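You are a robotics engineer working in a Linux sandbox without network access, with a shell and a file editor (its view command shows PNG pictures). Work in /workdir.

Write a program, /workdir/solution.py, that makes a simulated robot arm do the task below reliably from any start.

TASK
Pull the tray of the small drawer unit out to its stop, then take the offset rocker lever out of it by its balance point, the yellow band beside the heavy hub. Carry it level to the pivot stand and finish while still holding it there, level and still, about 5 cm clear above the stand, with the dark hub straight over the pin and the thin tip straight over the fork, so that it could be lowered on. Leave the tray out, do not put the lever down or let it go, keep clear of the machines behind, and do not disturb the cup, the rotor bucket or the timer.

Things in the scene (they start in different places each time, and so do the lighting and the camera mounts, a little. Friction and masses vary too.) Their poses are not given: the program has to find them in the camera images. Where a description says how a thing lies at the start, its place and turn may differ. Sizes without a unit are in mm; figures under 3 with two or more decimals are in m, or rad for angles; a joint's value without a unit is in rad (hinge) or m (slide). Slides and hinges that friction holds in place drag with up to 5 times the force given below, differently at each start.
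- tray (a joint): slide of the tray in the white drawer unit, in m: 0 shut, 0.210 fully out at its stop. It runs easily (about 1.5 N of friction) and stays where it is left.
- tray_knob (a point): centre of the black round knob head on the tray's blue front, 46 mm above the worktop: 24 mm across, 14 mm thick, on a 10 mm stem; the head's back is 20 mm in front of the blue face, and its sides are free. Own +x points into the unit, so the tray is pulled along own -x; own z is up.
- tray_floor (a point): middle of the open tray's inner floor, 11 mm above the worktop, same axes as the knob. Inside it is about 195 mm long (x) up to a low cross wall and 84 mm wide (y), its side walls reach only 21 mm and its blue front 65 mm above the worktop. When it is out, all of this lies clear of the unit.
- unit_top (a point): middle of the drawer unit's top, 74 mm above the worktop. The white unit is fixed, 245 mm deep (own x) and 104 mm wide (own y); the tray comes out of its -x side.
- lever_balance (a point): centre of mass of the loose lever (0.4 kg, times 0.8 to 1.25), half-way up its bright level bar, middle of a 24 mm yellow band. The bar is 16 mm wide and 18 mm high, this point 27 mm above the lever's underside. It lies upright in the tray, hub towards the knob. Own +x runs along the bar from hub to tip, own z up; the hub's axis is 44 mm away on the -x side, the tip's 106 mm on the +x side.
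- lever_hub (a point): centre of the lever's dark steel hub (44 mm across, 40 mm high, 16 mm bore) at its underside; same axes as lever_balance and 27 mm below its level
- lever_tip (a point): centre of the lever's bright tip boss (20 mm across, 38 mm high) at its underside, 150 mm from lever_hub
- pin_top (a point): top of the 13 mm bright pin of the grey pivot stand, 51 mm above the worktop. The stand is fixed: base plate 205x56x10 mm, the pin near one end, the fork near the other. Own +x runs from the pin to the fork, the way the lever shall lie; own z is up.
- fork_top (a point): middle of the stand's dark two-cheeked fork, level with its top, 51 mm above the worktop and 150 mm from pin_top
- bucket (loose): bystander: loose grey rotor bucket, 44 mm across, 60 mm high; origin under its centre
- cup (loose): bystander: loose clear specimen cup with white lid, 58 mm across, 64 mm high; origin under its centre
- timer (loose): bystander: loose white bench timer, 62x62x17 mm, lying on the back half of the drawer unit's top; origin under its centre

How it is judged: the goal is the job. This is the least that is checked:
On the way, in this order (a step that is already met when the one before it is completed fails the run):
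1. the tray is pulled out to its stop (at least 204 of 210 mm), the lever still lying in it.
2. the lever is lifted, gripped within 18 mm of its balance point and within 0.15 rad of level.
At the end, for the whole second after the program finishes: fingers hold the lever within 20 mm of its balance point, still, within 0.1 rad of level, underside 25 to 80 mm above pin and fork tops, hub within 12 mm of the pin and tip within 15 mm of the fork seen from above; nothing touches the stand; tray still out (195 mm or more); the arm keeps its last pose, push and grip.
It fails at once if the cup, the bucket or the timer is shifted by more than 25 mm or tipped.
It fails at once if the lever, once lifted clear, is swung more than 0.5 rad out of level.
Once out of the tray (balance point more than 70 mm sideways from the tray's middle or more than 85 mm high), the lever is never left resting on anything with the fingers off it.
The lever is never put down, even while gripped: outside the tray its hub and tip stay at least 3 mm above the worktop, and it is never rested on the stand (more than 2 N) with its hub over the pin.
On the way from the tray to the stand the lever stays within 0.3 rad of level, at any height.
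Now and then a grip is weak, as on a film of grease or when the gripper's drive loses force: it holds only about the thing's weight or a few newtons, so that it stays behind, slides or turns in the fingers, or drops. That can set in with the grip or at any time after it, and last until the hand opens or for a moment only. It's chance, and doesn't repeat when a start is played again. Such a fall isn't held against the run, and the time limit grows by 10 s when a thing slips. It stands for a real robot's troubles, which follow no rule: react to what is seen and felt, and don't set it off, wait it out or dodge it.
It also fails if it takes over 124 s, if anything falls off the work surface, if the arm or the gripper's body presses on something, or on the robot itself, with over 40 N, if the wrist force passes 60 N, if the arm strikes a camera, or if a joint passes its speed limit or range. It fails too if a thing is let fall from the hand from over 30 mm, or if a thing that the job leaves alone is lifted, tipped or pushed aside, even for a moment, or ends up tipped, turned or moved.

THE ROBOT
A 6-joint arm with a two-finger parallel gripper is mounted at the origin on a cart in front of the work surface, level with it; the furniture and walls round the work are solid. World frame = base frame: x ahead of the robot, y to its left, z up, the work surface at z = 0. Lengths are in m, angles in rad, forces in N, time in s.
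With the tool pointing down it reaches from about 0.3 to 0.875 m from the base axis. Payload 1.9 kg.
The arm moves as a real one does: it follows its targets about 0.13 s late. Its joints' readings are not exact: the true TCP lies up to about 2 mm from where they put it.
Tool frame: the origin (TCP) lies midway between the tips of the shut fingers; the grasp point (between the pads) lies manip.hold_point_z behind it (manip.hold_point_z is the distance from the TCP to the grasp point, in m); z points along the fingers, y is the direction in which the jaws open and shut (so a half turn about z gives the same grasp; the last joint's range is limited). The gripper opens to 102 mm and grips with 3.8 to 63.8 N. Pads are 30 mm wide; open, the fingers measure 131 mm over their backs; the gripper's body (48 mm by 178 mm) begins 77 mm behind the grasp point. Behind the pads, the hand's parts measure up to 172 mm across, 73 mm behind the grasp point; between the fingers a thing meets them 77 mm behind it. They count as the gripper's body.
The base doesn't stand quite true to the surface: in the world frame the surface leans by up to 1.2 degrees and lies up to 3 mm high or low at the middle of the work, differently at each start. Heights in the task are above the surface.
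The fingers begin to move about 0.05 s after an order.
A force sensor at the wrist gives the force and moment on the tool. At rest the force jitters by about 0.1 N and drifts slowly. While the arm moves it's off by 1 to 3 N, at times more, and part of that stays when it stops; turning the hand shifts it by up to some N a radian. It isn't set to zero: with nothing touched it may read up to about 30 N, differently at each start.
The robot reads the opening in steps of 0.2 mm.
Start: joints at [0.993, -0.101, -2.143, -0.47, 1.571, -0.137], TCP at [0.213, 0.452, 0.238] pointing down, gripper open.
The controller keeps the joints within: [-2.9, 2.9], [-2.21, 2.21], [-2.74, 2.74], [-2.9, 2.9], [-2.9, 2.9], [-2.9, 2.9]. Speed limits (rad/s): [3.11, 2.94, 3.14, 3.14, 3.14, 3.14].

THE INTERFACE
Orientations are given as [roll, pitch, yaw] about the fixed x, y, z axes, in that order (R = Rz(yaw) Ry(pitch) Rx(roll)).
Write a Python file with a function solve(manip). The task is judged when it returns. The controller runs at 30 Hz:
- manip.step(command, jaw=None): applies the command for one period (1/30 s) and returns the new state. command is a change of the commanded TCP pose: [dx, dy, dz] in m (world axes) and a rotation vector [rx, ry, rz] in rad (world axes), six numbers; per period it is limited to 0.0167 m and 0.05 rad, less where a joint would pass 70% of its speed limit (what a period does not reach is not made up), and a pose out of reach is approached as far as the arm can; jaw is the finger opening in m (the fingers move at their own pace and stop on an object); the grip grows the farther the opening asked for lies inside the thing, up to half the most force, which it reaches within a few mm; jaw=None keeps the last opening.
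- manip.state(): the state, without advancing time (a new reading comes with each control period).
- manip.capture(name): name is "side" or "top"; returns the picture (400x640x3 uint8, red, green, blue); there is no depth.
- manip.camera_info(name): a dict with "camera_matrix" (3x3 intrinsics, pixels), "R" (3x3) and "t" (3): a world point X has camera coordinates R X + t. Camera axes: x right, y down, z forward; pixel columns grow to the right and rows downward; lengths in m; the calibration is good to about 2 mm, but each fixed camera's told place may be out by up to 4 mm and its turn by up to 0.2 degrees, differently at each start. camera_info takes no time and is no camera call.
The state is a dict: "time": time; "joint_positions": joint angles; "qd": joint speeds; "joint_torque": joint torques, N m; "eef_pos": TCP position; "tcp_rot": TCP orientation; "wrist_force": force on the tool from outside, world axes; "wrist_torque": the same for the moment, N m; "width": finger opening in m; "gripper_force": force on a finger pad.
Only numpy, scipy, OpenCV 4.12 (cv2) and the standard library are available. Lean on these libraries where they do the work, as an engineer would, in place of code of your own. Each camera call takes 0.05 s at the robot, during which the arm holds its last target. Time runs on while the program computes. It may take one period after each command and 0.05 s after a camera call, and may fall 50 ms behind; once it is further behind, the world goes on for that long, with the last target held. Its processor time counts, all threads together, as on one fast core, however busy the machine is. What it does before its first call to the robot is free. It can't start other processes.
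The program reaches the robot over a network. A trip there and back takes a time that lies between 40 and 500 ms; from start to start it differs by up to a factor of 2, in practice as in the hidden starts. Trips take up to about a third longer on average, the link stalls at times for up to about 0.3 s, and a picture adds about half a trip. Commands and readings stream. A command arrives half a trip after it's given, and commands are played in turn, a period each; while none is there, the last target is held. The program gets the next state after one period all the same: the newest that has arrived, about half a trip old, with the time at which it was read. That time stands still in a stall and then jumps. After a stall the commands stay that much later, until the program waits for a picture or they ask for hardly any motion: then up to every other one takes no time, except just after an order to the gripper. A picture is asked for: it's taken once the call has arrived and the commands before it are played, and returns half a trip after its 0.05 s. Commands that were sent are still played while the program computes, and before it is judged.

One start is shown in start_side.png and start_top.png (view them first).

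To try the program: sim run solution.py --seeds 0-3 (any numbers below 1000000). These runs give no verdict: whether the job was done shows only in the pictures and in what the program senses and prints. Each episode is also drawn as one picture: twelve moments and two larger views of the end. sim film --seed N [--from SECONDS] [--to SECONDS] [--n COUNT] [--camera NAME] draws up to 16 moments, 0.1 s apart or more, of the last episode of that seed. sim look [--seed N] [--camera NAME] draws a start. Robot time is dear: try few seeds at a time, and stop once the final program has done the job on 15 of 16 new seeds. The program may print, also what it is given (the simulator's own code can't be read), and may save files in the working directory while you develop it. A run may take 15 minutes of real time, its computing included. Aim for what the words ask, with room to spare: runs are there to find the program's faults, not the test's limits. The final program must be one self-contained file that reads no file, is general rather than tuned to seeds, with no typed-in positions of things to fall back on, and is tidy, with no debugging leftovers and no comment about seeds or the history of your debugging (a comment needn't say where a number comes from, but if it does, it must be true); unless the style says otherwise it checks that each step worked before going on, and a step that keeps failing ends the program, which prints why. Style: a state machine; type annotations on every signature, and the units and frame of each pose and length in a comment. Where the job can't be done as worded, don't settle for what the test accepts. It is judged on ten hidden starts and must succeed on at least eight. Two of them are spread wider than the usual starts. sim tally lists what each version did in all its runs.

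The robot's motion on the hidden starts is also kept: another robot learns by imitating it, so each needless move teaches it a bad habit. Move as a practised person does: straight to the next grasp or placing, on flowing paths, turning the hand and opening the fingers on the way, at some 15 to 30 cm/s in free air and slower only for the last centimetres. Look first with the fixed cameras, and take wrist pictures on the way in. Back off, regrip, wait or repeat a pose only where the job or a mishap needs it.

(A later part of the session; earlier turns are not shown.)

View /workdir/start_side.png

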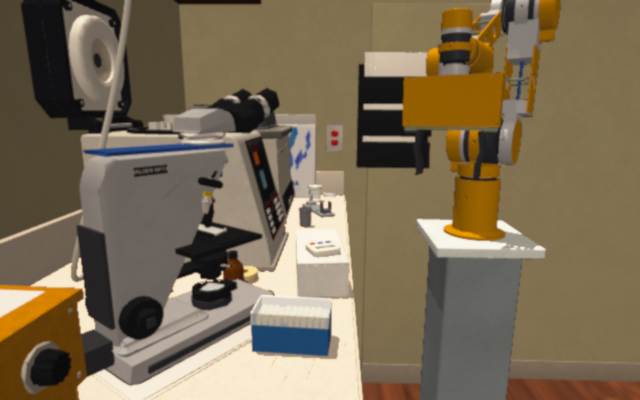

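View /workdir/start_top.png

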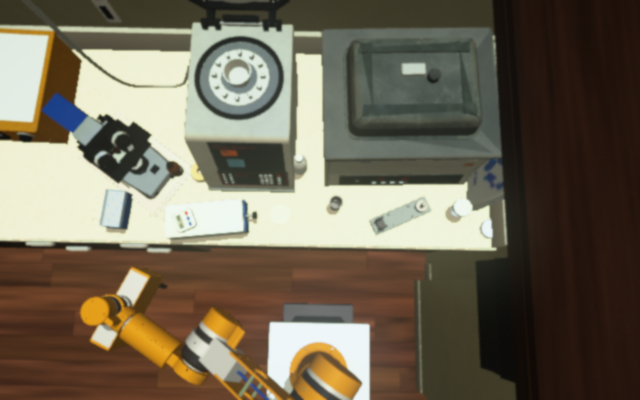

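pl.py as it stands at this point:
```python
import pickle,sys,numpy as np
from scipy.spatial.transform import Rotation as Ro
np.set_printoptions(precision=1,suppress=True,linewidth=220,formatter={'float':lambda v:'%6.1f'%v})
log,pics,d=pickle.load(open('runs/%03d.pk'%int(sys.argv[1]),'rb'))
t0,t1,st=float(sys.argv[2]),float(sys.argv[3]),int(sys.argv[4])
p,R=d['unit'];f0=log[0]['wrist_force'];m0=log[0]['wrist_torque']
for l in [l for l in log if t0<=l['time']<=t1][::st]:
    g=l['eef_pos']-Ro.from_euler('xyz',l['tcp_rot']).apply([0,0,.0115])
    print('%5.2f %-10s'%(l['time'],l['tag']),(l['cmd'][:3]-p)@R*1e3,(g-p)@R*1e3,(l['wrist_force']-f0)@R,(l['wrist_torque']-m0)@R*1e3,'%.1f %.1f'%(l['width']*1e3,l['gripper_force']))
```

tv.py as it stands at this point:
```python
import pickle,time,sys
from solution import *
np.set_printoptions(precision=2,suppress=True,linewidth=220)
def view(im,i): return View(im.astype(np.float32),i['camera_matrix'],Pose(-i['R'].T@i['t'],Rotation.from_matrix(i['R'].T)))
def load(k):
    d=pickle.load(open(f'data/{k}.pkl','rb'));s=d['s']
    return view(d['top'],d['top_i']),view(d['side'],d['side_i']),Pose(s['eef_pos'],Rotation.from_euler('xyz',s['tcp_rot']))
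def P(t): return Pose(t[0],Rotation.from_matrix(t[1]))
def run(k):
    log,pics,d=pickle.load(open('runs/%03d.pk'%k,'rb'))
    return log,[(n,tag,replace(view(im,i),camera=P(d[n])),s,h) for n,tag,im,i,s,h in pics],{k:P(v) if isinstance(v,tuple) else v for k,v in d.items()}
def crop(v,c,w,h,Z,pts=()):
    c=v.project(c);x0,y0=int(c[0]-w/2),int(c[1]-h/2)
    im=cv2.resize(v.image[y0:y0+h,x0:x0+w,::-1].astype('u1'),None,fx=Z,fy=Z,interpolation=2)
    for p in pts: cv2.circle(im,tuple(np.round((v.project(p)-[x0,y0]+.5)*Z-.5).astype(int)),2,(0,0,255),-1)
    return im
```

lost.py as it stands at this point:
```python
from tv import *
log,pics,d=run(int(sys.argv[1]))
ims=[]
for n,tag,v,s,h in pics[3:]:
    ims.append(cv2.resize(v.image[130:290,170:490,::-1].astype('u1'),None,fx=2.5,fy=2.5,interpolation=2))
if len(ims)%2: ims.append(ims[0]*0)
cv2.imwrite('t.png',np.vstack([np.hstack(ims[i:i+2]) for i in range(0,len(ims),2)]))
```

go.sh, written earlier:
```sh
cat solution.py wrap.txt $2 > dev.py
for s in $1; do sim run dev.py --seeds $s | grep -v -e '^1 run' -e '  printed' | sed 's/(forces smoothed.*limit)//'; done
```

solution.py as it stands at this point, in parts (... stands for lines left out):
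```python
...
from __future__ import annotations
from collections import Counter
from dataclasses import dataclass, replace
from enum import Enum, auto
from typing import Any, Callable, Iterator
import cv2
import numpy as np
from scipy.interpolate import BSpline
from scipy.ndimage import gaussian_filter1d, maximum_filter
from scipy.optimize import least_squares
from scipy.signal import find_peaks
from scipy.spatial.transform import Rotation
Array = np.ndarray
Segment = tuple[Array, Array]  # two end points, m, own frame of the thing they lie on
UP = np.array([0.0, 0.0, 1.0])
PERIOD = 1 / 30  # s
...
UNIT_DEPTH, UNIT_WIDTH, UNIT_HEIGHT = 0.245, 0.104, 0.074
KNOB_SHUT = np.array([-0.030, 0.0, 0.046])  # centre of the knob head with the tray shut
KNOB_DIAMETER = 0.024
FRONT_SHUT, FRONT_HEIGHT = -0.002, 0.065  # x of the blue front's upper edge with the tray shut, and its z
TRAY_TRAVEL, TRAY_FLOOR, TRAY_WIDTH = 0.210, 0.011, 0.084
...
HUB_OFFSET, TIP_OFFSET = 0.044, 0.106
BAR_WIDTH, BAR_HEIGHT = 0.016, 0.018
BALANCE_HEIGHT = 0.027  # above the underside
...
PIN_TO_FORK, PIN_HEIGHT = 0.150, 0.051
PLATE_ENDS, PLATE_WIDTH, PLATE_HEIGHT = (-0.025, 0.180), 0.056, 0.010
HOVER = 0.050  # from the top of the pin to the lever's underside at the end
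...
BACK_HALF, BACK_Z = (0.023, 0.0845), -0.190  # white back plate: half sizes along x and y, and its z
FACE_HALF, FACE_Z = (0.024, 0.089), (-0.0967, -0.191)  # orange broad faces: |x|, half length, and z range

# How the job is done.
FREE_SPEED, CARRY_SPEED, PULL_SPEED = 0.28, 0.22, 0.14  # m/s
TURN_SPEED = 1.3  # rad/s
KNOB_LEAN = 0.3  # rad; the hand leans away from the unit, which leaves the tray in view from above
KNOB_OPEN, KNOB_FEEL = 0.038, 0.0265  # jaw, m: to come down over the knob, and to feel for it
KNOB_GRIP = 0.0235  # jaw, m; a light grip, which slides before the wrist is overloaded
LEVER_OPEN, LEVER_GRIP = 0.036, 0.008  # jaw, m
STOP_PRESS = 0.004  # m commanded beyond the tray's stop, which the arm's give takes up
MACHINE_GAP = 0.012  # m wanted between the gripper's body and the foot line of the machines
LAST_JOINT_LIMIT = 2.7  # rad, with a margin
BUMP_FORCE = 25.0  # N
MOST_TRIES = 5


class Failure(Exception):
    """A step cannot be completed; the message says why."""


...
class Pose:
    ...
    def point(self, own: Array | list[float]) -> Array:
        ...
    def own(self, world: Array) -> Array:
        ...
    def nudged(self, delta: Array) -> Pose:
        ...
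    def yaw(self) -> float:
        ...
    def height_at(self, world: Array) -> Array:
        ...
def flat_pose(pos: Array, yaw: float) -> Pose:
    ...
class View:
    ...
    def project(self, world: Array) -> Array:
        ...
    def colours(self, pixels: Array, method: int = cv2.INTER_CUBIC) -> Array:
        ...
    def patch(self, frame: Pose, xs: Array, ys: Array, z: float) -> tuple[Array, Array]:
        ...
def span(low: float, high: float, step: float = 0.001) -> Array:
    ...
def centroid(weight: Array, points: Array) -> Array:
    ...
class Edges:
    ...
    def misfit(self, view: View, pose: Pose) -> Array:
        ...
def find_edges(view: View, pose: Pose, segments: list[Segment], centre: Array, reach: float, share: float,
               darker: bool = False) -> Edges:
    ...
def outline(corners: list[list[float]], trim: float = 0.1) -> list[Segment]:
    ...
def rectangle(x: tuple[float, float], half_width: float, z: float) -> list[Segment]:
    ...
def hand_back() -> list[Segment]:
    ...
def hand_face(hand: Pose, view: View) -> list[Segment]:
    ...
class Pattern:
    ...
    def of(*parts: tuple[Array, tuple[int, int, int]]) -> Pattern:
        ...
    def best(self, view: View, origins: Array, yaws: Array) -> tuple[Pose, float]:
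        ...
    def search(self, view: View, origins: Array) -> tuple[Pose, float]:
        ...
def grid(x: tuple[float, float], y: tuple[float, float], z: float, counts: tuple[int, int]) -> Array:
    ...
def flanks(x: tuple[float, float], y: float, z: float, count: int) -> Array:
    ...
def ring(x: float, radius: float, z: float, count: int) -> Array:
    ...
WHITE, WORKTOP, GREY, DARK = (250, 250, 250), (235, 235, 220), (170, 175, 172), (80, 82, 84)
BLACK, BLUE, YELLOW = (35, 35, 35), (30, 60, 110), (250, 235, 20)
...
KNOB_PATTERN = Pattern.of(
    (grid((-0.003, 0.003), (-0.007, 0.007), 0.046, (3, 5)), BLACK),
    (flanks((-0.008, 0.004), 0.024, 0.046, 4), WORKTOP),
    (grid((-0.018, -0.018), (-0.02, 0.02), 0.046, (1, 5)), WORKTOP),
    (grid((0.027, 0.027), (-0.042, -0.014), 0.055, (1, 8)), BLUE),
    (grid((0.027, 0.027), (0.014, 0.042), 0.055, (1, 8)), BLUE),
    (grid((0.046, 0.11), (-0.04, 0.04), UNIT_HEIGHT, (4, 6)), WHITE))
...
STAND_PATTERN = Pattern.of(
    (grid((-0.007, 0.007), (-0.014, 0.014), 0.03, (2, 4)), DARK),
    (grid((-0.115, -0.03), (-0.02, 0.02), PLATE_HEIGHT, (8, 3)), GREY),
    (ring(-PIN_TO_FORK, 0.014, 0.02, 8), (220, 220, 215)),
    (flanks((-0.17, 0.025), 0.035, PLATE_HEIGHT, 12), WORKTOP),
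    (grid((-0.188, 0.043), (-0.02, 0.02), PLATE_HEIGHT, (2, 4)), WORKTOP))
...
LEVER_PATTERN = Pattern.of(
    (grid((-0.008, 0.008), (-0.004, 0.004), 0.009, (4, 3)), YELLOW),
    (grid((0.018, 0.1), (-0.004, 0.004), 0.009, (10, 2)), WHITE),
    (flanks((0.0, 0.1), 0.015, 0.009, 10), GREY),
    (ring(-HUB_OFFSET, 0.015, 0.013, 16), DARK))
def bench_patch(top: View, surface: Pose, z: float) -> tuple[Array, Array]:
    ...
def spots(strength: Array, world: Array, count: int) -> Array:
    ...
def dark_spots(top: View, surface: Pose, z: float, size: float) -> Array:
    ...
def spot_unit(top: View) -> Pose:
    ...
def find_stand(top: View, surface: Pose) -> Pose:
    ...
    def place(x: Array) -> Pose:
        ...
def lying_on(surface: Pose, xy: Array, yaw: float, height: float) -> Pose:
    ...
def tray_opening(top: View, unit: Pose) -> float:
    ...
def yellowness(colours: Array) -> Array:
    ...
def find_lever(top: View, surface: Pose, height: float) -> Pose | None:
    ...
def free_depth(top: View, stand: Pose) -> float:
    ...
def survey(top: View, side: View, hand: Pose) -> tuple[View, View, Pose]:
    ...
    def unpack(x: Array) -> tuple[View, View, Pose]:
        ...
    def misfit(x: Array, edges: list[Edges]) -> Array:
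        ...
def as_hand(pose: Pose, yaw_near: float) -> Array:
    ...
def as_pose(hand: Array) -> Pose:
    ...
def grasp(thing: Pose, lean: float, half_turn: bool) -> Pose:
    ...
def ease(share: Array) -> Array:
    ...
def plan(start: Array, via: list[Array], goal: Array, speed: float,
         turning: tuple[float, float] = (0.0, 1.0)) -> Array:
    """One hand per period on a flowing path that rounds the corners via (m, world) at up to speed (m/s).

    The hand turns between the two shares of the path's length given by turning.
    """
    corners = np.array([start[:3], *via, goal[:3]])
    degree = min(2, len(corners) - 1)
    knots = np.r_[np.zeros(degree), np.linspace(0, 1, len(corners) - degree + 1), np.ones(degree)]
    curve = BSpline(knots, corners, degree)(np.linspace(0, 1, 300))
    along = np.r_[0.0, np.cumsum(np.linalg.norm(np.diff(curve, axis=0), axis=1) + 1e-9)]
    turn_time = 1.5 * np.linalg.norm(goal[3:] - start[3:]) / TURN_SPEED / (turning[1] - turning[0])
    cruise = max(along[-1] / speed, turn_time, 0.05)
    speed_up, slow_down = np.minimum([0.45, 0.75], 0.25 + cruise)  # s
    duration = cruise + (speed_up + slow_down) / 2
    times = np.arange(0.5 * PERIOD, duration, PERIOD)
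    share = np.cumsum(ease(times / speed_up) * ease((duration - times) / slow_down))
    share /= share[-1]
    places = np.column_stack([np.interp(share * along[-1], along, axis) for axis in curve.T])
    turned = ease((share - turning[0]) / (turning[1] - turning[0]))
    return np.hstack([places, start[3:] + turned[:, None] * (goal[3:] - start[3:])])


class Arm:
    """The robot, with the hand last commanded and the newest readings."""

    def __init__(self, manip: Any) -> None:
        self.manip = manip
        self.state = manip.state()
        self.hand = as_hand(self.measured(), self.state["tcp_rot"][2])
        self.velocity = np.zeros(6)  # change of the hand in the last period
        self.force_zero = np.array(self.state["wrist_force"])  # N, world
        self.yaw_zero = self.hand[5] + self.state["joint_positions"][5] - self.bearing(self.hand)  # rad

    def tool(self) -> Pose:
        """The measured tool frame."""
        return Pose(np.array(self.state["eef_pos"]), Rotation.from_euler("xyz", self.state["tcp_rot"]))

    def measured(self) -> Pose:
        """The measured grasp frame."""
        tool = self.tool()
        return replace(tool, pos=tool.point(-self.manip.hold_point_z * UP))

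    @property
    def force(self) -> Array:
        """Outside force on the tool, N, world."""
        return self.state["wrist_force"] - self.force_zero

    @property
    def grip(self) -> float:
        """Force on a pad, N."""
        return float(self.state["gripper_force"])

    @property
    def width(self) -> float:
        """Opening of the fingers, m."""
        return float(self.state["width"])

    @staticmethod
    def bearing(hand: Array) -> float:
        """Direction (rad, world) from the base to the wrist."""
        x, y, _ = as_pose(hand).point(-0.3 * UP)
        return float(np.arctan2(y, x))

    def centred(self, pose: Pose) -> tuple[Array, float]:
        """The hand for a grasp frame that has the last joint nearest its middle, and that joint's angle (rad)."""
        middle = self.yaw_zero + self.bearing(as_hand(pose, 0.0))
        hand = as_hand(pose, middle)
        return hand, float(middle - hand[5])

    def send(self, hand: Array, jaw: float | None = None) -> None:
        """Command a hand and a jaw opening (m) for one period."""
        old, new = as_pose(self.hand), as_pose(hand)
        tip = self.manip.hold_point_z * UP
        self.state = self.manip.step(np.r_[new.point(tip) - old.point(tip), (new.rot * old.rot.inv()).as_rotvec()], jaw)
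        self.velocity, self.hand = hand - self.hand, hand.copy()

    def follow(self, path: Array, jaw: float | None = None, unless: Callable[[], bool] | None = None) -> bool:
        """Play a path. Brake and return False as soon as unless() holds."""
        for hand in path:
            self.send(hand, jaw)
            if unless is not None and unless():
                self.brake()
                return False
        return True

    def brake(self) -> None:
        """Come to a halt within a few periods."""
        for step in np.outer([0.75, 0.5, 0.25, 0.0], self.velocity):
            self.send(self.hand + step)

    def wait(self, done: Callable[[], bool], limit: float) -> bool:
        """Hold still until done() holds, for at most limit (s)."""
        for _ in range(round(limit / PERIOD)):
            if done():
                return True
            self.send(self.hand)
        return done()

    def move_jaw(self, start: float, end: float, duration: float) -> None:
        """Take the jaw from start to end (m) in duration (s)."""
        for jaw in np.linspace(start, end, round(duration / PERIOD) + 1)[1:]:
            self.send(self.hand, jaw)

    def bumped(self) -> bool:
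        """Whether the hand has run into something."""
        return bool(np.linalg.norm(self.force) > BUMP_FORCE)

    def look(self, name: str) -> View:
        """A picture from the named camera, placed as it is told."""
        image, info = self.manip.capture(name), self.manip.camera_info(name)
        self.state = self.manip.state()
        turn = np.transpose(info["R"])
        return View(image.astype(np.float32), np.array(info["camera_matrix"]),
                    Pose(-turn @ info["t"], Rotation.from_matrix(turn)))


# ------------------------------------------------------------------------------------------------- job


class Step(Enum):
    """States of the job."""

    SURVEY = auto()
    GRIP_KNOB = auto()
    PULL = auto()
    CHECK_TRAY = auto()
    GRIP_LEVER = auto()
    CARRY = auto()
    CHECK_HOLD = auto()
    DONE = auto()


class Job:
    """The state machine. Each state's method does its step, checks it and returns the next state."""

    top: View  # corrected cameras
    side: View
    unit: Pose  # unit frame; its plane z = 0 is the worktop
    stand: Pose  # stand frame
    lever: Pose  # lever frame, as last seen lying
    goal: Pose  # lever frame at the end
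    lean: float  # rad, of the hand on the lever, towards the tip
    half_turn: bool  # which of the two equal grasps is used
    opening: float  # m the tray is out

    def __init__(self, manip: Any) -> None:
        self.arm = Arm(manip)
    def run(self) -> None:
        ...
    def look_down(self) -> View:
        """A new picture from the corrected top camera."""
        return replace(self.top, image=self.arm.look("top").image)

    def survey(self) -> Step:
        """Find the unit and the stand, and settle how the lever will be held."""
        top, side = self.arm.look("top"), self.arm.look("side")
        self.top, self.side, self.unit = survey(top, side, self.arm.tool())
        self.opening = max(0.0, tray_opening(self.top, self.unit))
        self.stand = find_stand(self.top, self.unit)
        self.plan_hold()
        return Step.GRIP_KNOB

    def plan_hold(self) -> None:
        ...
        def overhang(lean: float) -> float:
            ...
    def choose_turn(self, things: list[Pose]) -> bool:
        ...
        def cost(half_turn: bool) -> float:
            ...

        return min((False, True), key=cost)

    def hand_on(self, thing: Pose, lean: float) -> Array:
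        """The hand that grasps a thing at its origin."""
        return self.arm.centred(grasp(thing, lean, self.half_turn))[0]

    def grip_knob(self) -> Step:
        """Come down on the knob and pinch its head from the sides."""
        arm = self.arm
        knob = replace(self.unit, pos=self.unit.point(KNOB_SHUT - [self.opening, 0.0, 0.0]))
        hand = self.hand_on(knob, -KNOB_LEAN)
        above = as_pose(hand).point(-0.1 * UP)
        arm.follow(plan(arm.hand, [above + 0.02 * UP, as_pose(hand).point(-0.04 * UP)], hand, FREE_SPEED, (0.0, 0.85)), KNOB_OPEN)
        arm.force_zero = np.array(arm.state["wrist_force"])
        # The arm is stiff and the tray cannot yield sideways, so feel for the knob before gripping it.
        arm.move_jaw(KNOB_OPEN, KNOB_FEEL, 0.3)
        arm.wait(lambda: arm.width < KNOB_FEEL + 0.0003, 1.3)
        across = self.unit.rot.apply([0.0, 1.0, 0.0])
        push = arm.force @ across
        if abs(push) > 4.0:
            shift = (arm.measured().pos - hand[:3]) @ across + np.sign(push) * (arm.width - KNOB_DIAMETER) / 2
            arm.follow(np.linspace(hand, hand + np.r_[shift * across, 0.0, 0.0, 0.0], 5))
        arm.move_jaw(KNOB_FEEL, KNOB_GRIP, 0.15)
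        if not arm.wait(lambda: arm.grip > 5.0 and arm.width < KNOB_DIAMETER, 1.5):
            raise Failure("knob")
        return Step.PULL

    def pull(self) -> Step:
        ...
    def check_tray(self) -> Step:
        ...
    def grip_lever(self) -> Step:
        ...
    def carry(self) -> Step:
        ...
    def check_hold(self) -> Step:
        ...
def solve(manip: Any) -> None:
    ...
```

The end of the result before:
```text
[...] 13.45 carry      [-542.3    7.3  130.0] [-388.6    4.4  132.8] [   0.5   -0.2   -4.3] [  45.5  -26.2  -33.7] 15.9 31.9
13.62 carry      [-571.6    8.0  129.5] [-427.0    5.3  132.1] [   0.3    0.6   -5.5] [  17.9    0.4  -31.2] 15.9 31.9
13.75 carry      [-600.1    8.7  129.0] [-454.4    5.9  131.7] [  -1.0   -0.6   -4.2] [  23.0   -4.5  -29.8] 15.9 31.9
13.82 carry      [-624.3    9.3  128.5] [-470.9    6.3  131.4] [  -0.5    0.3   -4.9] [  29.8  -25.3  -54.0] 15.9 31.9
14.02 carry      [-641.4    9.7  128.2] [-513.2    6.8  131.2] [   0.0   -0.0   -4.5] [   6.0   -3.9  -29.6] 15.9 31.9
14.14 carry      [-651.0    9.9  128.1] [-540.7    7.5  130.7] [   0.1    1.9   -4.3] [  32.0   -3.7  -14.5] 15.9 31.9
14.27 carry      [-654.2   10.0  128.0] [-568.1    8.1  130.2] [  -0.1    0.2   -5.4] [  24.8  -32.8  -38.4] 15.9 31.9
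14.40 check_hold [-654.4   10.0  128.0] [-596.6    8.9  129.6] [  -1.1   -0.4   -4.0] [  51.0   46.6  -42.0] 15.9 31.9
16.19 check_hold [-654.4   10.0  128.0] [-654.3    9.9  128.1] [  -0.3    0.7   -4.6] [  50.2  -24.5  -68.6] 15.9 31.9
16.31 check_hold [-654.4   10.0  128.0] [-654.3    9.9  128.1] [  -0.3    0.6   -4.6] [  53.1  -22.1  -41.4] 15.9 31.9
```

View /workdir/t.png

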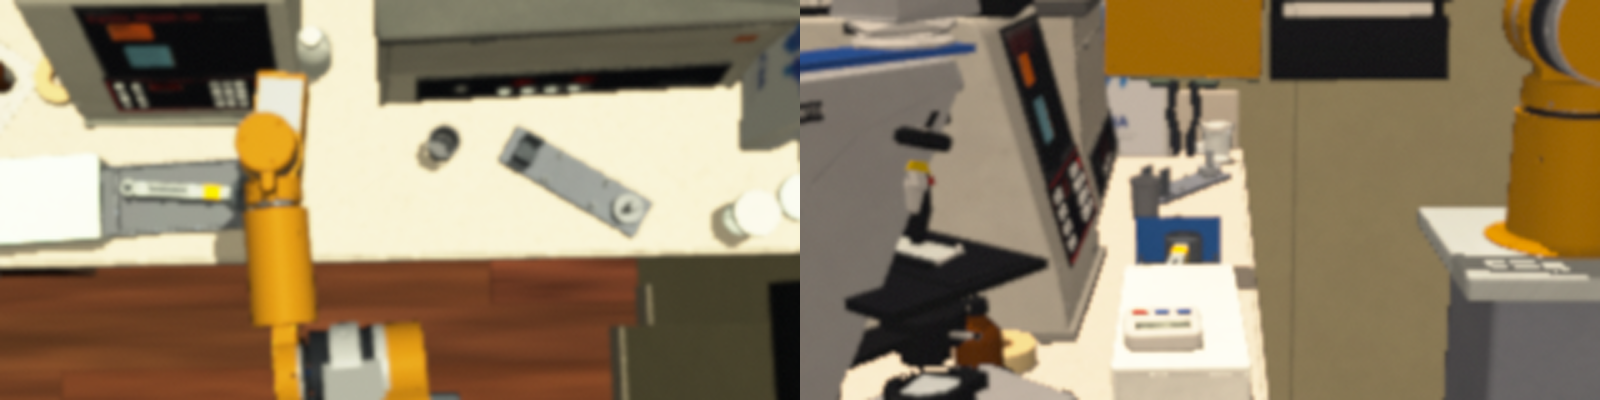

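```bash
cd /workdir; python3 - <<'E'
s=open('solution.py').read()
s=s.replace('''    GRIP_KNOB = auto()
    PULL = auto()
    CHECK_TRAY = auto()
    GRIP_LEVER = auto()
    CARRY = auto()
    CHECK_HOLD = auto()
''','''    REACH_KNOB = auto()
    GRIP_KNOB = auto()
    PULL = auto()
    CHECK_TRAY = auto()
    REACH_LEVER = auto()
    GRIP_LEVER = auto()
    CARRY = auto()
    CHECK_HOLD = auto()
    LOOSEN = auto()  # after a weak grip on the lever
    FIND_LEVER = auto()  # after the lever was missed or lost
''')
s=s.replace("        self.plan_hold()\n        return Step.GRIP_KNOB","        self.plan_hold()\n        return Step.REACH_KNOB")
s=s.replace('''    opening: float  # m the tray is out
''','''    opening: float  # m the tray is out
    on_lever: Array  # the hand that took the lever
    last_known: Array  # where the lever was last seen or felt, m, world
''')
a=s.index("    def grip_knob");b=s.index("def solve")
s=s[:a]+'''    def holds_lever(self) -> bool:
        """Whether the bar is between the pads."""
        return abs(self.arm.width - BAR_WIDTH) < 0.0015 and self.arm.grip > 1.0

    def reach_knob(self) -> Step:
        """Bring the open fingers round the knob: from above, or along the slide if the hand is already down."""
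        arm = self.arm
        knob = replace(self.unit, pos=self.unit.point(KNOB_SHUT - [self.opening, 0.0, 0.0]))
        hand = self.hand_on(knob, -KNOB_LEAN)
        via = [as_pose(hand).point(-0.1 * UP) + 0.02 * UP, as_pose(hand).point(-0.04 * UP)]
        if arm.hand[2] < via[1][2]:
            via = []
            arm.move_jaw(KNOB_OPEN, KNOB_OPEN, 0.2)
        if not arm.follow(plan(arm.hand, via, hand, FREE_SPEED, (0.0, 0.85)), KNOB_OPEN, unless=arm.bumped):
            raise Failure("the hand ran into something on the way to the knob")
        return Step.GRIP_KNOB

    def grip_knob(self) -> Step:
        """Pinch the knob's head. The arm is stiff and the tray cannot yield sideways, so centre by feel first."""
        arm = self.arm
        arm.force_zero = np.array(arm.state["wrist_force"])
        arm.move_jaw(KNOB_OPEN, KNOB_FEEL, 0.3)
        arm.wait(lambda: arm.width > KNOB_FEEL + 0.002, FEEDBACK_TIME)
        arm.wait(lambda: arm.width < KNOB_FEEL + 0.0003 or arm.bumped(), FEEDBACK_TIME)
        across = self.unit.rot.apply([0.0, 1.0, 0.0])
        push = arm.force @ across
        if abs(push) > 4.0:  # one finger touches, half the spare opening from where it belongs
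            shift = (arm.measured().pos - arm.hand[:3]) @ across + np.sign(push) * (arm.width - KNOB_DIAMETER) / 2
            arm.follow(np.linspace(arm.hand, arm.hand + np.r_[shift * across, 0.0, 0.0, 0.0], 5))
        arm.move_jaw(KNOB_FEEL, KNOB_GRIP, 0.15)
        gripped = arm.wait(lambda: arm.grip > 3.0 and arm.width < KNOB_DIAMETER, FEEDBACK_TIME)
        return Step.PULL if gripped else Step.CHECK_TRAY

    def pull(self) -> Step:
        """Draw the tray against its stop, letting the slide guide the hand sideways and in height."""
        arm = self.arm
        start, out = arm.hand, self.unit.rot.apply([-1.0, 0.0, 0.0])
        end = np.r_[start[:3] + (TRAY_TRAVEL - self.opening + STOP_PRESS) * out, start[3:]]
        give = np.zeros(3)  # m, world
        for hand in plan(start, [], end, PULL_SPEED):
            off = arm.measured().pos - start[:3]
            off = np.clip(off - (off @ out) * out, -0.008, 0.008)
            give += np.clip(0.3 * (off - give), -0.0005, 0.0005)
            arm.send(hand + np.r_[give, 0.0, 0.0, 0.0])
            if arm.grip < 0.5:
                arm.brake()
                break
        return Step.CHECK_TRAY

    def check_tray(self) -> Step:
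        """See whether the tray is at its stop, and where the lever lies in it."""
        view = self.look_down()
        before, self.opening = self.opening, max(0.0, tray_opening(view, self.unit))
        short = TRAY_TRAVEL - self.opening
        if short > 0.0035:
            firm = self.arm.grip > 8.0 and short < 0.01 and self.opening > before + 0.002
            return Step.PULL if firm else Step.REACH_KNOB
        self.last_known = self.unit.point([-0.6 * TRAY_TRAVEL, 0.0, 0.0])
        return Step.REACH_LEVER if self.spot_lever(view) else Step.FIND_LEVER

    def spot_lever(self, view: View) -> bool:
        """Find the lever, lying in the tray or on the worktop."""
        lever = find_lever(view, self.unit, TRAY_FLOOR + BALANCE_HEIGHT)
        if lever is not None:
            x, y, _ = self.unit.own(lever.pos)
            if not (-self.opening < x < 0.0 and abs(y) < TRAY_WIDTH / 2):
                lever = find_lever(view, self.unit, BALANCE_HEIGHT)
        if lever is None:
            return False
        self.lever, self.last_known = lever, lever.pos
        return True

    def reach_lever(self) -> Step:
        """Arch over to the lever and come straight down round its yellow band."""
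        arm = self.arm
        arm.move_jaw(LEVER_OPEN, LEVER_OPEN, 0.1)
        self.half_turn = self.choose_turn([self.lever, self.goal])
        hand = self.hand_on(self.lever, self.lean)
        level = max(arm.hand[2], self.unit.height_at(hand) + HOP_HEIGHT)
        arm.follow(plan(arm.hand, [np.r_[arm.hand[:2], level], np.r_[hand[:2], level]], hand, FREE_SPEED, (0.15, 0.8)))
        self.on_lever = hand
        return Step.GRIP_LEVER

    def grip_lever(self) -> Step:
        """Close on the bar and feel that the grip is firm."""
        arm = self.arm
        arm.move_jaw(LEVER_OPEN, LEVER_GRIP, 0.3)
        arm.wait(lambda: arm.grip < 1.0, FEEDBACK_TIME)  # readings of an earlier grip may still be arriving
        if arm.wait(lambda: self.holds_lever() and arm.grip > FIRM_GRIP, FEEDBACK_TIME):
            return Step.CARRY
        return Step.LOOSEN if self.holds_lever() else Step.FIND_LEVER

    def carry(self) -> Step:
        """Lift the lever straight out and carry it level to its place over the stand."""
        arm = self.arm
        start, hand = arm.hand, self.hand_on(self.goal, self.lean)
        level = hand[2] + 0.01
        way = hand[:2] - start[:2]
        onward = start[:2] + way * min(0.5, 0.12 / np.linalg.norm(way))
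        via = [np.r_[start[:2], start[2] + 0.02], np.r_[start[:2], level], np.r_[onward, level]]

        def weak_at_lift_off() -> bool:
            return arm.grip < FIRM_GRIP and arm.hand[2] < start[2] + 0.018

        def in_trouble() -> bool:
            self.last_known = arm.measured().pos
            return not self.holds_lever() or weak_at_lift_off()

        if arm.follow(plan(start, via, hand, CARRY_SPEED, (0.25, 0.9)), unless=in_trouble):
            return Step.CHECK_HOLD
        return Step.LOOSEN if self.holds_lever() and arm.hand[2] < start[2] + 0.028 else Step.FIND_LEVER

    def check_hold(self) -> Step:
        """Feel that the hand has come to rest in its place with the lever still in it."""
        arm = self.arm

        def at_rest() -> bool:
            return bool(np.linalg.norm(arm.measured().pos - arm.hand[:3]) < 0.001 and np.abs(arm.state["qd"]).max() < 0.01)

        arrived = arm.wait(lambda: at_rest() or not self.holds_lever(), 3.0)
        self.last_known = arm.measured().pos
        if not self.holds_lever():
            return Step.FIND_LEVER
        if not arrived:
            raise Failure("the hand did not come to rest over the stand")
        return Step.DONE

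    def loosen(self) -> Step:
        """Let the barely lifted lever down where it lay, and open the fingers for a new grip."""
        arm = self.arm
        if arm.hand[2] > self.on_lever[2] + 0.001:
            arm.follow(plan(arm.hand, [], self.on_lever, CARRY_SPEED), LEVER_LOOSE)
        arm.move_jaw(LEVER_OPEN, LEVER_OPEN, 0.3)
        return Step.GRIP_LEVER

    def find_lever(self) -> Step:
        """Take the arm out of the top camera's way and look for the lever."""
        arm = self.arm
        arm.move_jaw(LEVER_OPEN, LEVER_OPEN, 0.1)
        y = self.last_known[1]
        aside = min(arm.hand[1], y - 0.16) if y > -0.12 else max(arm.hand[1], y + 0.26)
        hand = np.r_[min(arm.hand[0], self.unit.pos[0]), aside, max(arm.hand[2], self.goal.pos[2]), arm.hand[3:]]
        arm.follow(plan(arm.hand, [np.r_[arm.hand[:2], hand[2]]], hand, FREE_SPEED))
        view = self.look_down()
        self.opening = max(0.0, tray_opening(view, self.unit))
        if not self.spot_lever(view):
            raise Failure("the lever is not to be seen lying upright")
        return Step.REACH_LEVER


'''+s[b:]
s=s.replace("LEVER_OPEN, LEVER_GRIP = 0.036, 0.008  # jaw, m\n","""LEVER_OPEN, LEVER_GRIP = 0.036, 0.008  # jaw, m
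LEVER_LOOSE = 0.0155  # jaw, m; bears the lever but lets it slide when it meets the floor
FIRM_GRIP = 24.0  # N on a pad; a full grip gives about 32
HOP_HEIGHT = 0.115  # m of the grasp point above the worktop, over the tray's front
FEEDBACK_TIME = 1.6  # s within which the effect of a command shows in the readings
""")
s=s.replace('''        self.opening = max(0.0, tray_opening(view, self.unit))
        if not self.spot_lever(view):
            raise''','''        if not self.spot_lever(view):
            raise''')
s=s.replace('''        """A picture from the named camera, placed as it is told."""
''','''        """A picture from the named camera, placed as it is told."""
''')
s=s.replace('''        """A new picture from the corrected top camera."""
''','''        """A new picture from the corrected top camera, once the arm has caught up with its commands."""
        self.arm.follow(np.tile(self.arm.hand, (4, 1)))
''')
open('solution.py','w').write(s)
E
cat > drop.txt <<'E'
def _HOOK(r,c,jaw):
    a=r.job.arm
    if r.tag=='carry' and not hasattr(r,'dropped') and a.hand[1]<DROP_Y: r.dropped=1; print('forced drop'); return c,0.0163
    return c,jaw
E
(cat drop.txt; echo DROP_Y=-0.05) > h.txt; sh go.sh "4" h.txt; sh go.sh "6 8 9 10"
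```

```text
seed 4: ran (41.41 s, 0.19 s of it while the program computed)
  peaks : {'wrist_N': 30.2, 'joint_speed': 0.54}
    runs/007.pk
      1.4 survey     peak  0 F [ 0. -0. -0.] w 101.9 g 0 open 0.1 lean 0.00 turn 0 stand [ 501.1 -275.7    4.3] yaw 1.55 goalshift [ 44.    1.3 128. ]
      3.8 reach_knob peak  3 F [ 0.9 -0.5  0.4] w 38.0 g 0 
      6.0 grip_knob  peak 11 F [-2.3 -1.8  2.6] w 23.8 g 4 in unit [-29.3  -3.1  46.9]
      8.1 pull       peak 30 F [ 16.2   5.5 -21. ] w 23.8 g 11 in unit [-189.3   -4.3   47.2]
      9.0 check_tray peak 27 F [ 13.3  16.5 -11.1] w 23.8 g 11 open 207.3 hand [-240.    -4.7   47.8] lever [-133.2   -0.2   38. ] 0.05
     10.6 reach_lever peak 24 F [-0.2 -1.  -0.3] w 35.9 g 0 
     11.6 grip_lever peak  4 F [-0.9 -0.4  4.3] w 15.9 g 32 
    forced drop
     14.1 carry      peak  7 F [ 1.2  2.2 -1.1] w 16.3 g 0 
     15.6 find_lever peak  2 F [-0.  -0.  -0.2] w 35.9 g 0  lever [-325.4   -3.7   27. ] -0.50
     17.4 reach_lever peak  2 F [-0.1  0.8  1.8] w 35.9 g 0 
     19.2 grip_lever peak  7 F [-2.   2.4  6.2] w 17.8 g 32 
     21.8 find_lever peak  7 F [-0.8  1.2 -0.2] w 35.9 g 0  lever [-325.2   -0.9   27. ] -0.51
     23.3 reach_lever peak  3 F [-0.6  2.  -0.1] w 35.9 g 0 
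     25.1 grip_lever peak  8 F [-2.7  2.5  7. ] w 17.8 g 32 
     27.8 find_lever peak  8 F [-0.7  1.  -0.1] w 35.9 g 0  lever [-324.1    1.5   27. ] -0.47
     29.3 reach_lever peak  3 F [-1.4  0.3  0.4] w 35.9 g 0 
     31.2 grip_lever peak  8 F [-2.8  2.4  6.8] w 17.8 g 32 
     33.8 find_lever peak  8 F [-0.7  1.  -0.4] w 35.9 g 0  lever [-323.    4.   27.] -0.48
     35.4 reach_lever peak  3 F [-1.8  1.8 -0.2] w 35.9 g 0 
     37.2 grip_lever peak  7 F [0.5 0.5 1. ] w 18.0 g 19 
     39.7 find_lever peak  4 F [-0.6  1.2 -0.6] w 35.9 g 0  lever [-321.6    6.7   27. ] -0.49
    Stopped: REACH_LEVER did not work in 5 tries
seed 4 drawn, picture: /workdir/pics/film_22_4.png
seed 6: ran (24.56 s, 0.12 s of it while the program computed)
  peaks : {'wrist_N': 36.74, 'joint_speed': 0.38}
    runs/008.pk
      1.4 survey     peak  0 F [ 0. -0. -0.] w 101.9 g 0 open 0.0 lean 0.00 turn 0 stand [ 445.3 -319.7    3.3] yaw 1.55 goalshift [ 44.   0. 128.]
      3.8 reach_knob peak  3 F [-0.6 -1.4  2.5] w 38.0 g 0 
      5.7 grip_knob  peak 32 F [-13.2  -1.9   9.4] w 23.8 g 6 in unit [-29.3   1.8  46.6]
      7.9 pull       peak 25 F [  6.7   9.3 -19.4] w 23.8 g 11 in unit [-190.6    2.4   46.4]
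      8.8 check_tray peak 24 F [  8.   17.3 -14. ] w 23.8 g 11 open 208.8 hand [-240.     2.5   46.8] lever [-134.6    0.7   38. ] -0.10
     10.3 reach_lever peak 24 F [-0.7  1.6 -0.8] w 35.9 g 0 
     11.2 grip_lever peak  5 F [-0.2  1.1  0.4] w 16.1 g 31 
     12.5 carry      peak  8 F [ 0.1  2.8 -2.5] w 8.1 g 0 
     14.1 find_lever peak  4 F [-0.7  1.7 -2.4] w 35.9 g 0  lever [-134.6    0.2   38. ] -0.18
     15.6 reach_lever peak  4 F [ 0.   1.9 -2.5] w 35.9 g 0 
     16.6 grip_lever peak  5 F [0.2 1.9 0.4] w 15.9 g 32 
     17.1 carry      peak  3 F [ 0.9  1.4 -1.5] w 15.9 g 12 
     17.6 loosen     peak  5 F [ 0.2  1.7 -4.3] w 15.9 g 12 
     18.7 grip_lever peak 39 F [-0.4  1.6  0.6] w 15.9 g 32 
     21.6 carry      peak  9 F [-0.8  1.1 -6.4] w 15.9 g 32 
     22.7 check_hold peak  7 F [-0.8  2.  -6.9] w 15.9 g 32 in stand [ 44.6  -0.3 128.6] q6 -2.23
seed 6 drawn, picture: /workdir/pics/film_23_6.png
seed 8: ran (16.94 s, 0.13 s of it while the program computed)
  peaks : {'wrist_N': 22.68, 'joint_speed': 0.37}
    runs/009.pk
      1.4 survey     peak  0 F [ 0.  0. -0.] w 101.9 g 0 open 2.1 lean 0.00 turn 0 stand [ 491.6 -312.2   -0.9] yaw 1.52 goalshift [ 44.  -0. 128.]
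      3.7 reach_knob peak  4 F [ 3.5 -1.4  0.1] w 38.0 g 0 
      5.6 grip_knob  peak 12 F [ 5.3  3.2 -7.4] w 23.8 g 4 in unit [-31.9  -0.9  46.7]
      7.7 pull       peak 13 F [  0.7   5.5 -11.9] w 23.8 g 11 in unit [-206.    -0.9   46.7]
      8.6 check_tray peak 14 F [  6.   15.4 -16.7] w 23.8 g 11 open 209.0 hand [-241.    -0.9   47.1] lever [-134.3   -1.8   38. ] -0.02
     10.0 reach_lever peak 24 F [-1.9  2.2 -0.1] w 35.9 g 0 
     10.8 grip_lever peak  6 F [-3.4  0.4  4.9] w 15.9 g 32 
     14.0 carry      peak  7 F [-1.7  1.7 -3.7] w 15.9 g 32 
     15.0 check_hold peak  6 F [-2.2  1.2 -3.7] w 15.9 g 32 in stand [ 44.6  -0.3 128.7] q6 -2.14
seed 8 drawn, picture: /workdir/pics/film_24_8.png
seed 9: ran (17.36 s, 0.13 s of it while the program computed)
  peaks : {'wrist_N': 24.26, 'joint_speed': 0.42}
    runs/010.pk
      1.6 survey     peak  0 F [-0.  -0.1 -0.1] w 101.9 g 0 open 1.0 lean 0.00 turn 0 stand [ 473.1 -297.9    2.3] yaw 1.46 goalshift [ 44.  -0. 128.]
      3.8 reach_knob peak  3 F [ 1.2 -0.6  0.3] w 38.0 g 0 
      5.7 grip_knob  peak  7 F [-6.3 -0.8  2.2] w 23.8 g 4 in unit [-30.6  -0.2  46.5]
      7.8 pull       peak 18 F [  5.9   5.8 -16.2] w 23.8 g 11 in unit [-183.6   -0.    46.1]
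      8.8 check_tray peak 20 F [  7.2  18.6 -14.5] w 23.8 g 11 open 208.8 hand [-240.2   -0.    46.7] lever [-135.    -1.6   38. ] -0.14
     10.3 reach_lever peak 25 F [0.  0.9 0.8] w 35.9 g 0 
     11.2 grip_lever peak  4 F [-1.3  0.1 -0.1] w 16.8 g 30 
     14.2 carry      peak  9 F [-1.4  0.1 -4.5] w 15.9 g 32 
     15.3 check_hold peak  6 F [-1.4  1.2 -5.2] w 15.9 g 32 in stand [ 44.7  -0.3 128.6] q6 -2.06
seed 9 drawn, picture: /workdir/pics/film_25_9.png
seed 10: ran (16.45 s, 0.13 s of it while the program computed)
  peaks : {'wrist_N': 24.09, 'joint_speed': 0.36}
    runs/011.pk
      1.3 survey     peak  0 F [0. 0. 0.] w 101.9 g 0 open 3.1 lean 0.00 turn 0 stand [ 472.8 -310.1   -0.9] yaw 1.17 goalshift [ 44.  -0. 128.]
      3.6 reach_knob peak  3 F [ 1.7 -1.7  0.9] w 38.0 g 0 
      5.7 grip_knob  peak 25 F [-18.6  -2.   16.7] w 23.8 g 8 in unit [-32.    1.3  46.9]
      7.8 pull       peak 24 F [-4.1  6.5 -5.3] w 23.8 g 11 in unit [-192.1    2.3   46.6]
      8.8 check_tray peak 10 F [  4.3  21.  -12.1] w 23.8 g 11 open 208.0 hand [-240.1    2.7   46.7] lever [-135.6    4.2   38. ] -0.03
     10.2 reach_lever peak 25 F [-3.1  1.7  1.2] w 35.9 g 0 
     11.1 grip_lever peak  8 F [-4.  -0.   6.9] w 15.9 g 28 
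     13.9 carry      peak 10 F [-2.   1.3 -5.3] w 15.9 g 32 
     14.6 check_hold peak  8 F [-1.8  1.8 -6.1] w 15.9 g 32 in stand [ 44.9   0.2 128.3] q6 -1.80
seed 10 drawn, picture: /workdir/pics/film_26_10.png
```

```bash
cd /workdir; python3 pl.py 8 11.1 12.6 3; python3 pl.py 8 16.4 18.8 2; python3 pl.py 8 3.7 5.8 3; sim film --seed 4 --from 12.8 --to 14.3 --n 12 --camera side; cat > lost.py <<'E'
from tv import *
ims=[]
for k in map(int,sys.argv[1:]):
  log,pics,d=run(k)
  for n,tag,v,s,h in [p for p in pics if p[1]=='find_lever'][:2]:
    ims.append(cv2.resize(v.image[165:265,220:470,::-1].astype('u1'),None,fx=3.5,fy=3.5,interpolation=2))
if len(ims)%2: ims.append(ims[0]*0)
cv2.imwrite('t.png',np.vstack([np.hstack(ims[i:i+2]) for i in range(0,len(ims),2)]))
E
python3 lost.py 7 8
```

View /workdir/t.png

```text
11.10 grip_lever [-134.6    0.7   38.0] [-134.4   -0.3   40.2] [   0.1    1.2    0.1] [  31.9   -2.2  182.9] 24.8 0.0
11.20 grip_lever [-134.6    0.7   38.0] [-134.3   -0.3   40.0] [  -0.4    0.8    2.8] [  82.3  252.0  423.7] 16.1 31.2
11.33 carry      [-134.6    0.7   38.3] [-134.2   -0.6   40.0] [  -1.0    2.9    7.8] [ 636.9  251.8  183.4] 15.9 31.9
11.43 carry      [-134.6    0.8   42.1] [-134.2   -0.6   40.0] [  -1.2    2.9    7.7] [ 640.3  285.4  199.5] 15.9 31.9
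11.50 carry      [-134.7    0.8   52.5] [-134.2   -0.6   40.0] [  -1.2    3.0    7.6] [ 655.6  278.3  197.8] 15.9 31.9
11.60 carry      [-134.7    0.9   69.7] [-134.2   -0.6   40.0] [  -1.1    3.0    7.7] [ 649.4  281.2  182.2] 15.9 31.9
11.70 carry      [-134.8    1.0   91.2] [-134.2   -0.6   40.0] [  -1.1    2.9    7.8] [ 648.1  289.4  192.6] 15.9 31.9
11.81 carry      [-137.1    1.2  112.9] [-134.2   -0.6   39.9] [  -1.1    3.0    7.8] [ 661.0  268.0  194.8] 15.9 31.9
11.91 carry      [-150.7    1.7  129.7] [-134.2   -0.6   40.0] [  -1.2    2.9    7.8] [ 639.0  273.7  206.8] 15.9 31.9
12.02 carry      [-171.2    2.3  137.2] [-134.3    0.1   40.1] [   0.1    1.0   -4.0] [ -13.4  -28.7  179.0] 15.9 31.8
12.12 carry      [-193.1    3.0  139.2] [-134.5    1.1   44.0] [  -0.1    1.9   -3.6] [ 135.2   -3.9  157.3] 15.9 31.9
12.22 carry      [-215.1    3.6  138.9] [-134.3    0.2   50.3] [   0.5    0.5   -3.7] [ -56.8  -37.1  187.8] 15.7 31.9
12.22 carry      [-237.0    4.2  138.5] [-134.3    0.4   50.7] [   0.5    0.6   -3.9] [ -66.6   -6.9  173.3] 15.7 31.9
12.42 carry      [-257.2    4.8  138.0] [-134.6    1.8   78.8] [   0.4    1.7   -0.5] [  20.6  -17.6  173.9] 8.7 0.0
12.52 find_lever [-262.7    4.9  137.8] [-134.9    0.8  102.0] [   0.9    0.2   -1.2] [   8.5  -65.5  181.2] 8.1 0.0
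16.41 grip_lever [-134.6    0.2   38.0] [-133.6    0.6   38.9] [   0.3    0.7   -0.2] [  -4.3    0.7  142.3] 33.8 0.0
16.48 grip_lever [-134.6    0.2   38.0] [-133.4   -0.0   39.3] [   0.2    0.5    0.3] [   0.0  -15.0  133.3] 28.5 0.0
16.54 grip_lever [-134.6    0.2   38.0] [-133.4   -0.3   39.5] [   0.2    0.6    0.1] [  20.6  -12.1  124.5] 22.7 0.0
16.56 grip_lever [-134.6    0.2   38.0] [-133.4   -0.2   39.5] [   0.8    2.3    0.1] [ 294.8 -112.8  146.4] 21.0 0.5
16.56 grip_lever [-134.6    0.2   38.0] [-133.4   -0.2   39.5] [   0.8    2.3    0.1] [ 294.8 -112.8  146.4] 21.0 0.5
16.59 grip_lever [-134.6    0.2   38.0] [-133.4   -0.3   39.5] [   0.6    1.0   -0.4] [  59.3  -22.7  148.5] 18.0 0.0
16.66 carry      [-134.6    0.2   38.0] [-133.6   -0.5   39.7] [   0.2    0.7   -0.0] [ 227.8   54.3  231.8] 15.9 31.9
16.73 carry      [-134.6    0.2   38.3] [-133.7   -0.5   39.6] [   1.1    0.7    1.8] [ 168.7  -46.6  107.9] 15.9 31.9
16.89 carry      [-134.6    0.2   40.2] [-134.0   -0.5   39.3] [   0.3   -0.5    1.1] [-147.1  -49.3  131.2] 15.9 12.0
16.96 carry      [-134.6    0.3   43.5] [-134.1   -0.4   39.1] [   0.2   -0.4    1.1] [-135.8  -32.1  124.5] 15.9 11.9
17.05 carry      [-134.6    0.3   44.9] [-134.2   -0.4   38.9] [   0.0   -0.4    0.9] [-138.3  -10.7  106.3] 15.9 11.9
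17.05 loosen     [-134.6    0.3   44.9] [-134.2   -0.4   38.9] [   0.0   -0.4    0.9] [-138.3  -10.7  106.3] 15.9 11.9
17.21 loosen     [-134.6    0.3   44.0] [-134.2   -0.3   38.8] [   0.1   -0.3    1.0] [-139.2   -1.1  124.5] 15.9 11.9
17.25 loosen     [-134.6    0.2   41.8] [-134.2   -0.3   38.8] [   0.1   -0.5    1.0] [-125.1   -1.7  151.4] 15.9 11.9
17.30 loosen     [-134.6    0.2   39.3] [-134.2   -0.3   38.8] [   0.2   -0.4    1.0] [-149.7  -10.7  143.2] 15.9 11.9
17.37 loosen     [-134.6    0.2   38.1] [-134.2   -0.3   38.8] [   0.1   -0.4    1.0] [-152.4  -19.8  148.9] 15.9 11.9
17.43 loosen     [-134.6    0.2   38.0] [-134.2   -0.3   38.8] [   0.2   -0.5    0.9] [-152.5   -6.9  129.7] 15.9 11.9
17.48 loosen     [-134.6    0.2   38.0] [-134.2   -0.3   38.8] [   0.2   -0.5    0.9] [-143.3    1.5  141.5] 15.9 11.9
17.54 loosen     [-134.6    0.2   38.0] [-134.2   -0.3   38.8] [   0.3   -0.5    0.9] [-148.9  -52.8  144.9] 15.9 11.9
17.61 loosen     [-134.6    0.2   38.0] [-134.2   -0.1   38.8] [   0.3   -0.5   -0.5] [-136.4  -68.4  127.3] 15.9 11.9
17.68 grip_lever [-134.6    0.2   38.0] [-134.4    0.6   39.6] [   0.2    0.8   -2.5] [ -28.2   -3.5  129.2] 15.9 11.9
17.73 grip_lever [-134.6    0.2   38.0] [-134.4    0.6   41.5] [   0.6    1.3   -1.4] [ 223.9  -35.4  130.1] 15.9 11.9
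17.79 grip_lever [-134.6    0.2   38.0] [-134.3   -0.1   44.4] [   0.4    1.2   -0.8] [ 205.0  -41.0  113.4] 15.9 11.9
17.86 grip_lever [-134.6    0.2   38.0] [-134.2   -0.4   45.8] [   0.2    0.5   -4.0] [  36.1  -23.0  153.4] 15.9 17.9
17.93 grip_lever [-134.6    0.2   38.0] [-134.2   -0.1   45.4] [  -0.2    0.5   -3.7] [  -0.2  -16.0  134.4] 15.9 17.8
18.05 grip_lever [-134.6    0.2   38.0] [-133.9   -2.5   44.4] [  -1.8    6.5   29.4] [1423.3  404.5  148.7] 15.9 20.6
18.12 grip_lever [-134.6    0.2   38.0] [-133.7   -4.4   44.3] [  -3.2    8.7   40.1] [1816.3  589.7  167.9] 16.1 21.6
18.21 grip_lever [-134.6    0.2   38.0] [-134.2   -1.1   39.9] [   0.3    0.8   -0.2] [  32.0    7.5  141.3] 29.1 0.0
18.27 grip_lever [-134.6    0.2   38.0] [-134.4   -0.0   38.5] [   0.2    0.9   -0.2] [  24.5   13.2  123.8] 34.2 0.0
18.34 grip_lever [-134.6    0.2   38.0] [-134.4    0.0   38.4] [   0.1    0.9    0.4] [  -5.0    8.8  137.3] 35.5 0.0
18.40 grip_lever [-134.6    0.2   38.0] [-134.4    0.1   38.3] [   0.2    0.7    0.4] [  19.8   -0.3  127.6] 35.9 0.0
18.45 grip_lever [-134.6    0.2   38.0] [-134.4    0.0   38.4] [   0.2    0.8    0.4] [   6.6    0.0  127.1] 34.8 0.0
18.52 grip_lever [-134.6    0.2   38.0] [-134.3    0.1   38.3] [   0.2    0.8    0.3] [   1.7   -4.6  147.6] 30.1 0.0
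18.58 grip_lever [-134.6    0.2   38.0] [-134.3   -0.0   38.4] [   0.1   -0.6    0.6] [-113.3   44.5  136.5] 24.2 0.1
18.67 grip_lever [-134.6    0.2   38.0] [-134.3    0.0   38.4] [  -0.6   -0.5    1.2] [-215.8   94.4  141.0] 16.4 0.4
18.73 carry      [-134.6    0.2   38.0] [-134.3    0.0   38.4] [   0.1    1.0    2.3] [ 182.7   30.1  159.9] 15.9 31.9
18.80 carry      [-134.6    0.2   38.3] [-134.3    0.0   38.4] [   0.2    1.1    1.6] [ 182.5   37.1  150.3] 15.9 31.9
 3.70 reach_knob [ -30.1    0.0   46.4] [ -40.4   17.0  146.3] [  -0.0    2.1    0.9] [  47.6  134.3  316.1] 38.0 0.0
 3.80 grip_knob  [ -30.0   -0.0   46.0] [ -49.0    1.8  130.3] [  -0.4   -0.2    2.3] [ -73.1  234.1  307.7] 38.0 0.0
 3.90 grip_knob  [ -30.0   -0.0   46.0] [ -47.9   -1.4  105.4] [   0.6    0.8    0.4] [   0.6  154.0  315.6] 38.0 0.0
 3.98 grip_knob  [ -30.0   -0.0   46.0] [ -44.3   -0.5   87.3] [   1.2    0.8   -0.0] [  55.8  142.3  341.4] 38.0 0.0
 4.08 grip_knob  [ -30.0   -0.0   46.0] [ -39.2    0.5   68.6] [   0.1    2.0    0.4] [  43.3  130.0  335.8] 38.0 0.0
 4.19 grip_knob  [ -30.0   -0.0   46.0] [ -34.8    0.9   54.5] [   1.4    0.5    0.4] [  22.2  112.2  336.4] 38.0 0.0
 4.29 grip_knob  [ -30.0   -0.0   46.0] [ -32.6    0.8   48.3] [   0.7    1.3    0.6] [  24.9  135.9  323.2] 38.0 0.0
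 4.38 grip_knob  [ -30.0   -0.0   46.0] [ -31.2    0.1   46.9] [   0.6    1.2    0.6] [  45.6  147.8  347.2] 38.0 0.0
 4.48 grip_knob  [ -30.0   -0.0   46.0] [ -30.3   -0.7   47.6] [   0.1    1.1    0.5] [  54.7  126.3  348.6] 36.5 0.0
 4.58 grip_knob  [ -30.0   -0.0   46.0] [ -29.9   -0.9   47.9] [   0.0    1.2    0.9] [  42.1  137.7  343.0] 32.9 0.0
 4.72 grip_knob  [ -30.0   -0.0   46.0] [ -29.7   -0.4   47.5] [ -10.8   24.4   21.0] [4826.2 1038.4 1881.9] 28.0 11.8
 4.82 grip_knob  [ -30.0    0.4   46.0] [ -29.5    0.2   47.1] [  -7.7   18.9   14.5] [3625.5  846.4 1496.0] 26.8 8.8
 4.88 grip_knob  [ -30.0    1.6   46.0] [ -29.5    0.3   47.1] [  -7.5   18.9   14.6] [3630.9  789.4 1487.2] 26.8 8.8
 4.97 grip_knob  [ -30.0    1.6   46.0] [ -29.4    0.3   47.1] [  -7.6   19.4   15.0] [3696.7  785.9 1496.4] 26.6 9.0
 5.09 grip_knob  [ -30.0    1.6   46.0] [ -29.4    0.3   47.1] [  -7.6   19.4   15.1] [3695.4  784.6 1499.3] 26.6 9.0
 5.19 grip_knob  [ -30.0    1.6   46.0] [ -29.4    0.3   47.1] [  -7.6   19.3   15.1] [3691.3  776.3 1501.4] 26.6 9.0
 5.28 grip_knob  [ -30.0    1.6   46.0] [ -29.4    0.3   47.1] [  -7.7   19.4   15.1] [3713.1  796.1 1499.7] 26.6 9.0
 5.38 grip_knob  [ -30.0    1.6   46.0] [ -29.5    0.3   47.1] [  -6.8   17.3   15.2] [3311.2  604.0 1385.4] 26.6 8.0
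 5.48 grip_knob  [ -30.0    1.6   46.0] [ -29.4    0.5   47.1] [  -2.5    7.4    6.4] [1336.6  310.8  732.2] 26.6 3.1
 5.52 grip_knob  [ -30.0    1.6   46.0] [ -29.4    0.7   47.1] [  -2.5    8.7    7.3] [1580.6  300.9  827.7] 26.3 3.8
 5.60 grip_knob  [ -30.0    1.6   46.0] [ -29.3    1.4   46.8] [  -4.6   16.3   13.4] [3065.9  299.3 1277.8] 24.6 7.4
 5.70 pull       [ -30.0    1.6   46.0] [ -29.3    1.8   46.6] [  -4.5   14.2   12.6] [2715.5  343.2 1161.2] 23.8 8.8
picture: /workdir/pics/part_0_4.png
```

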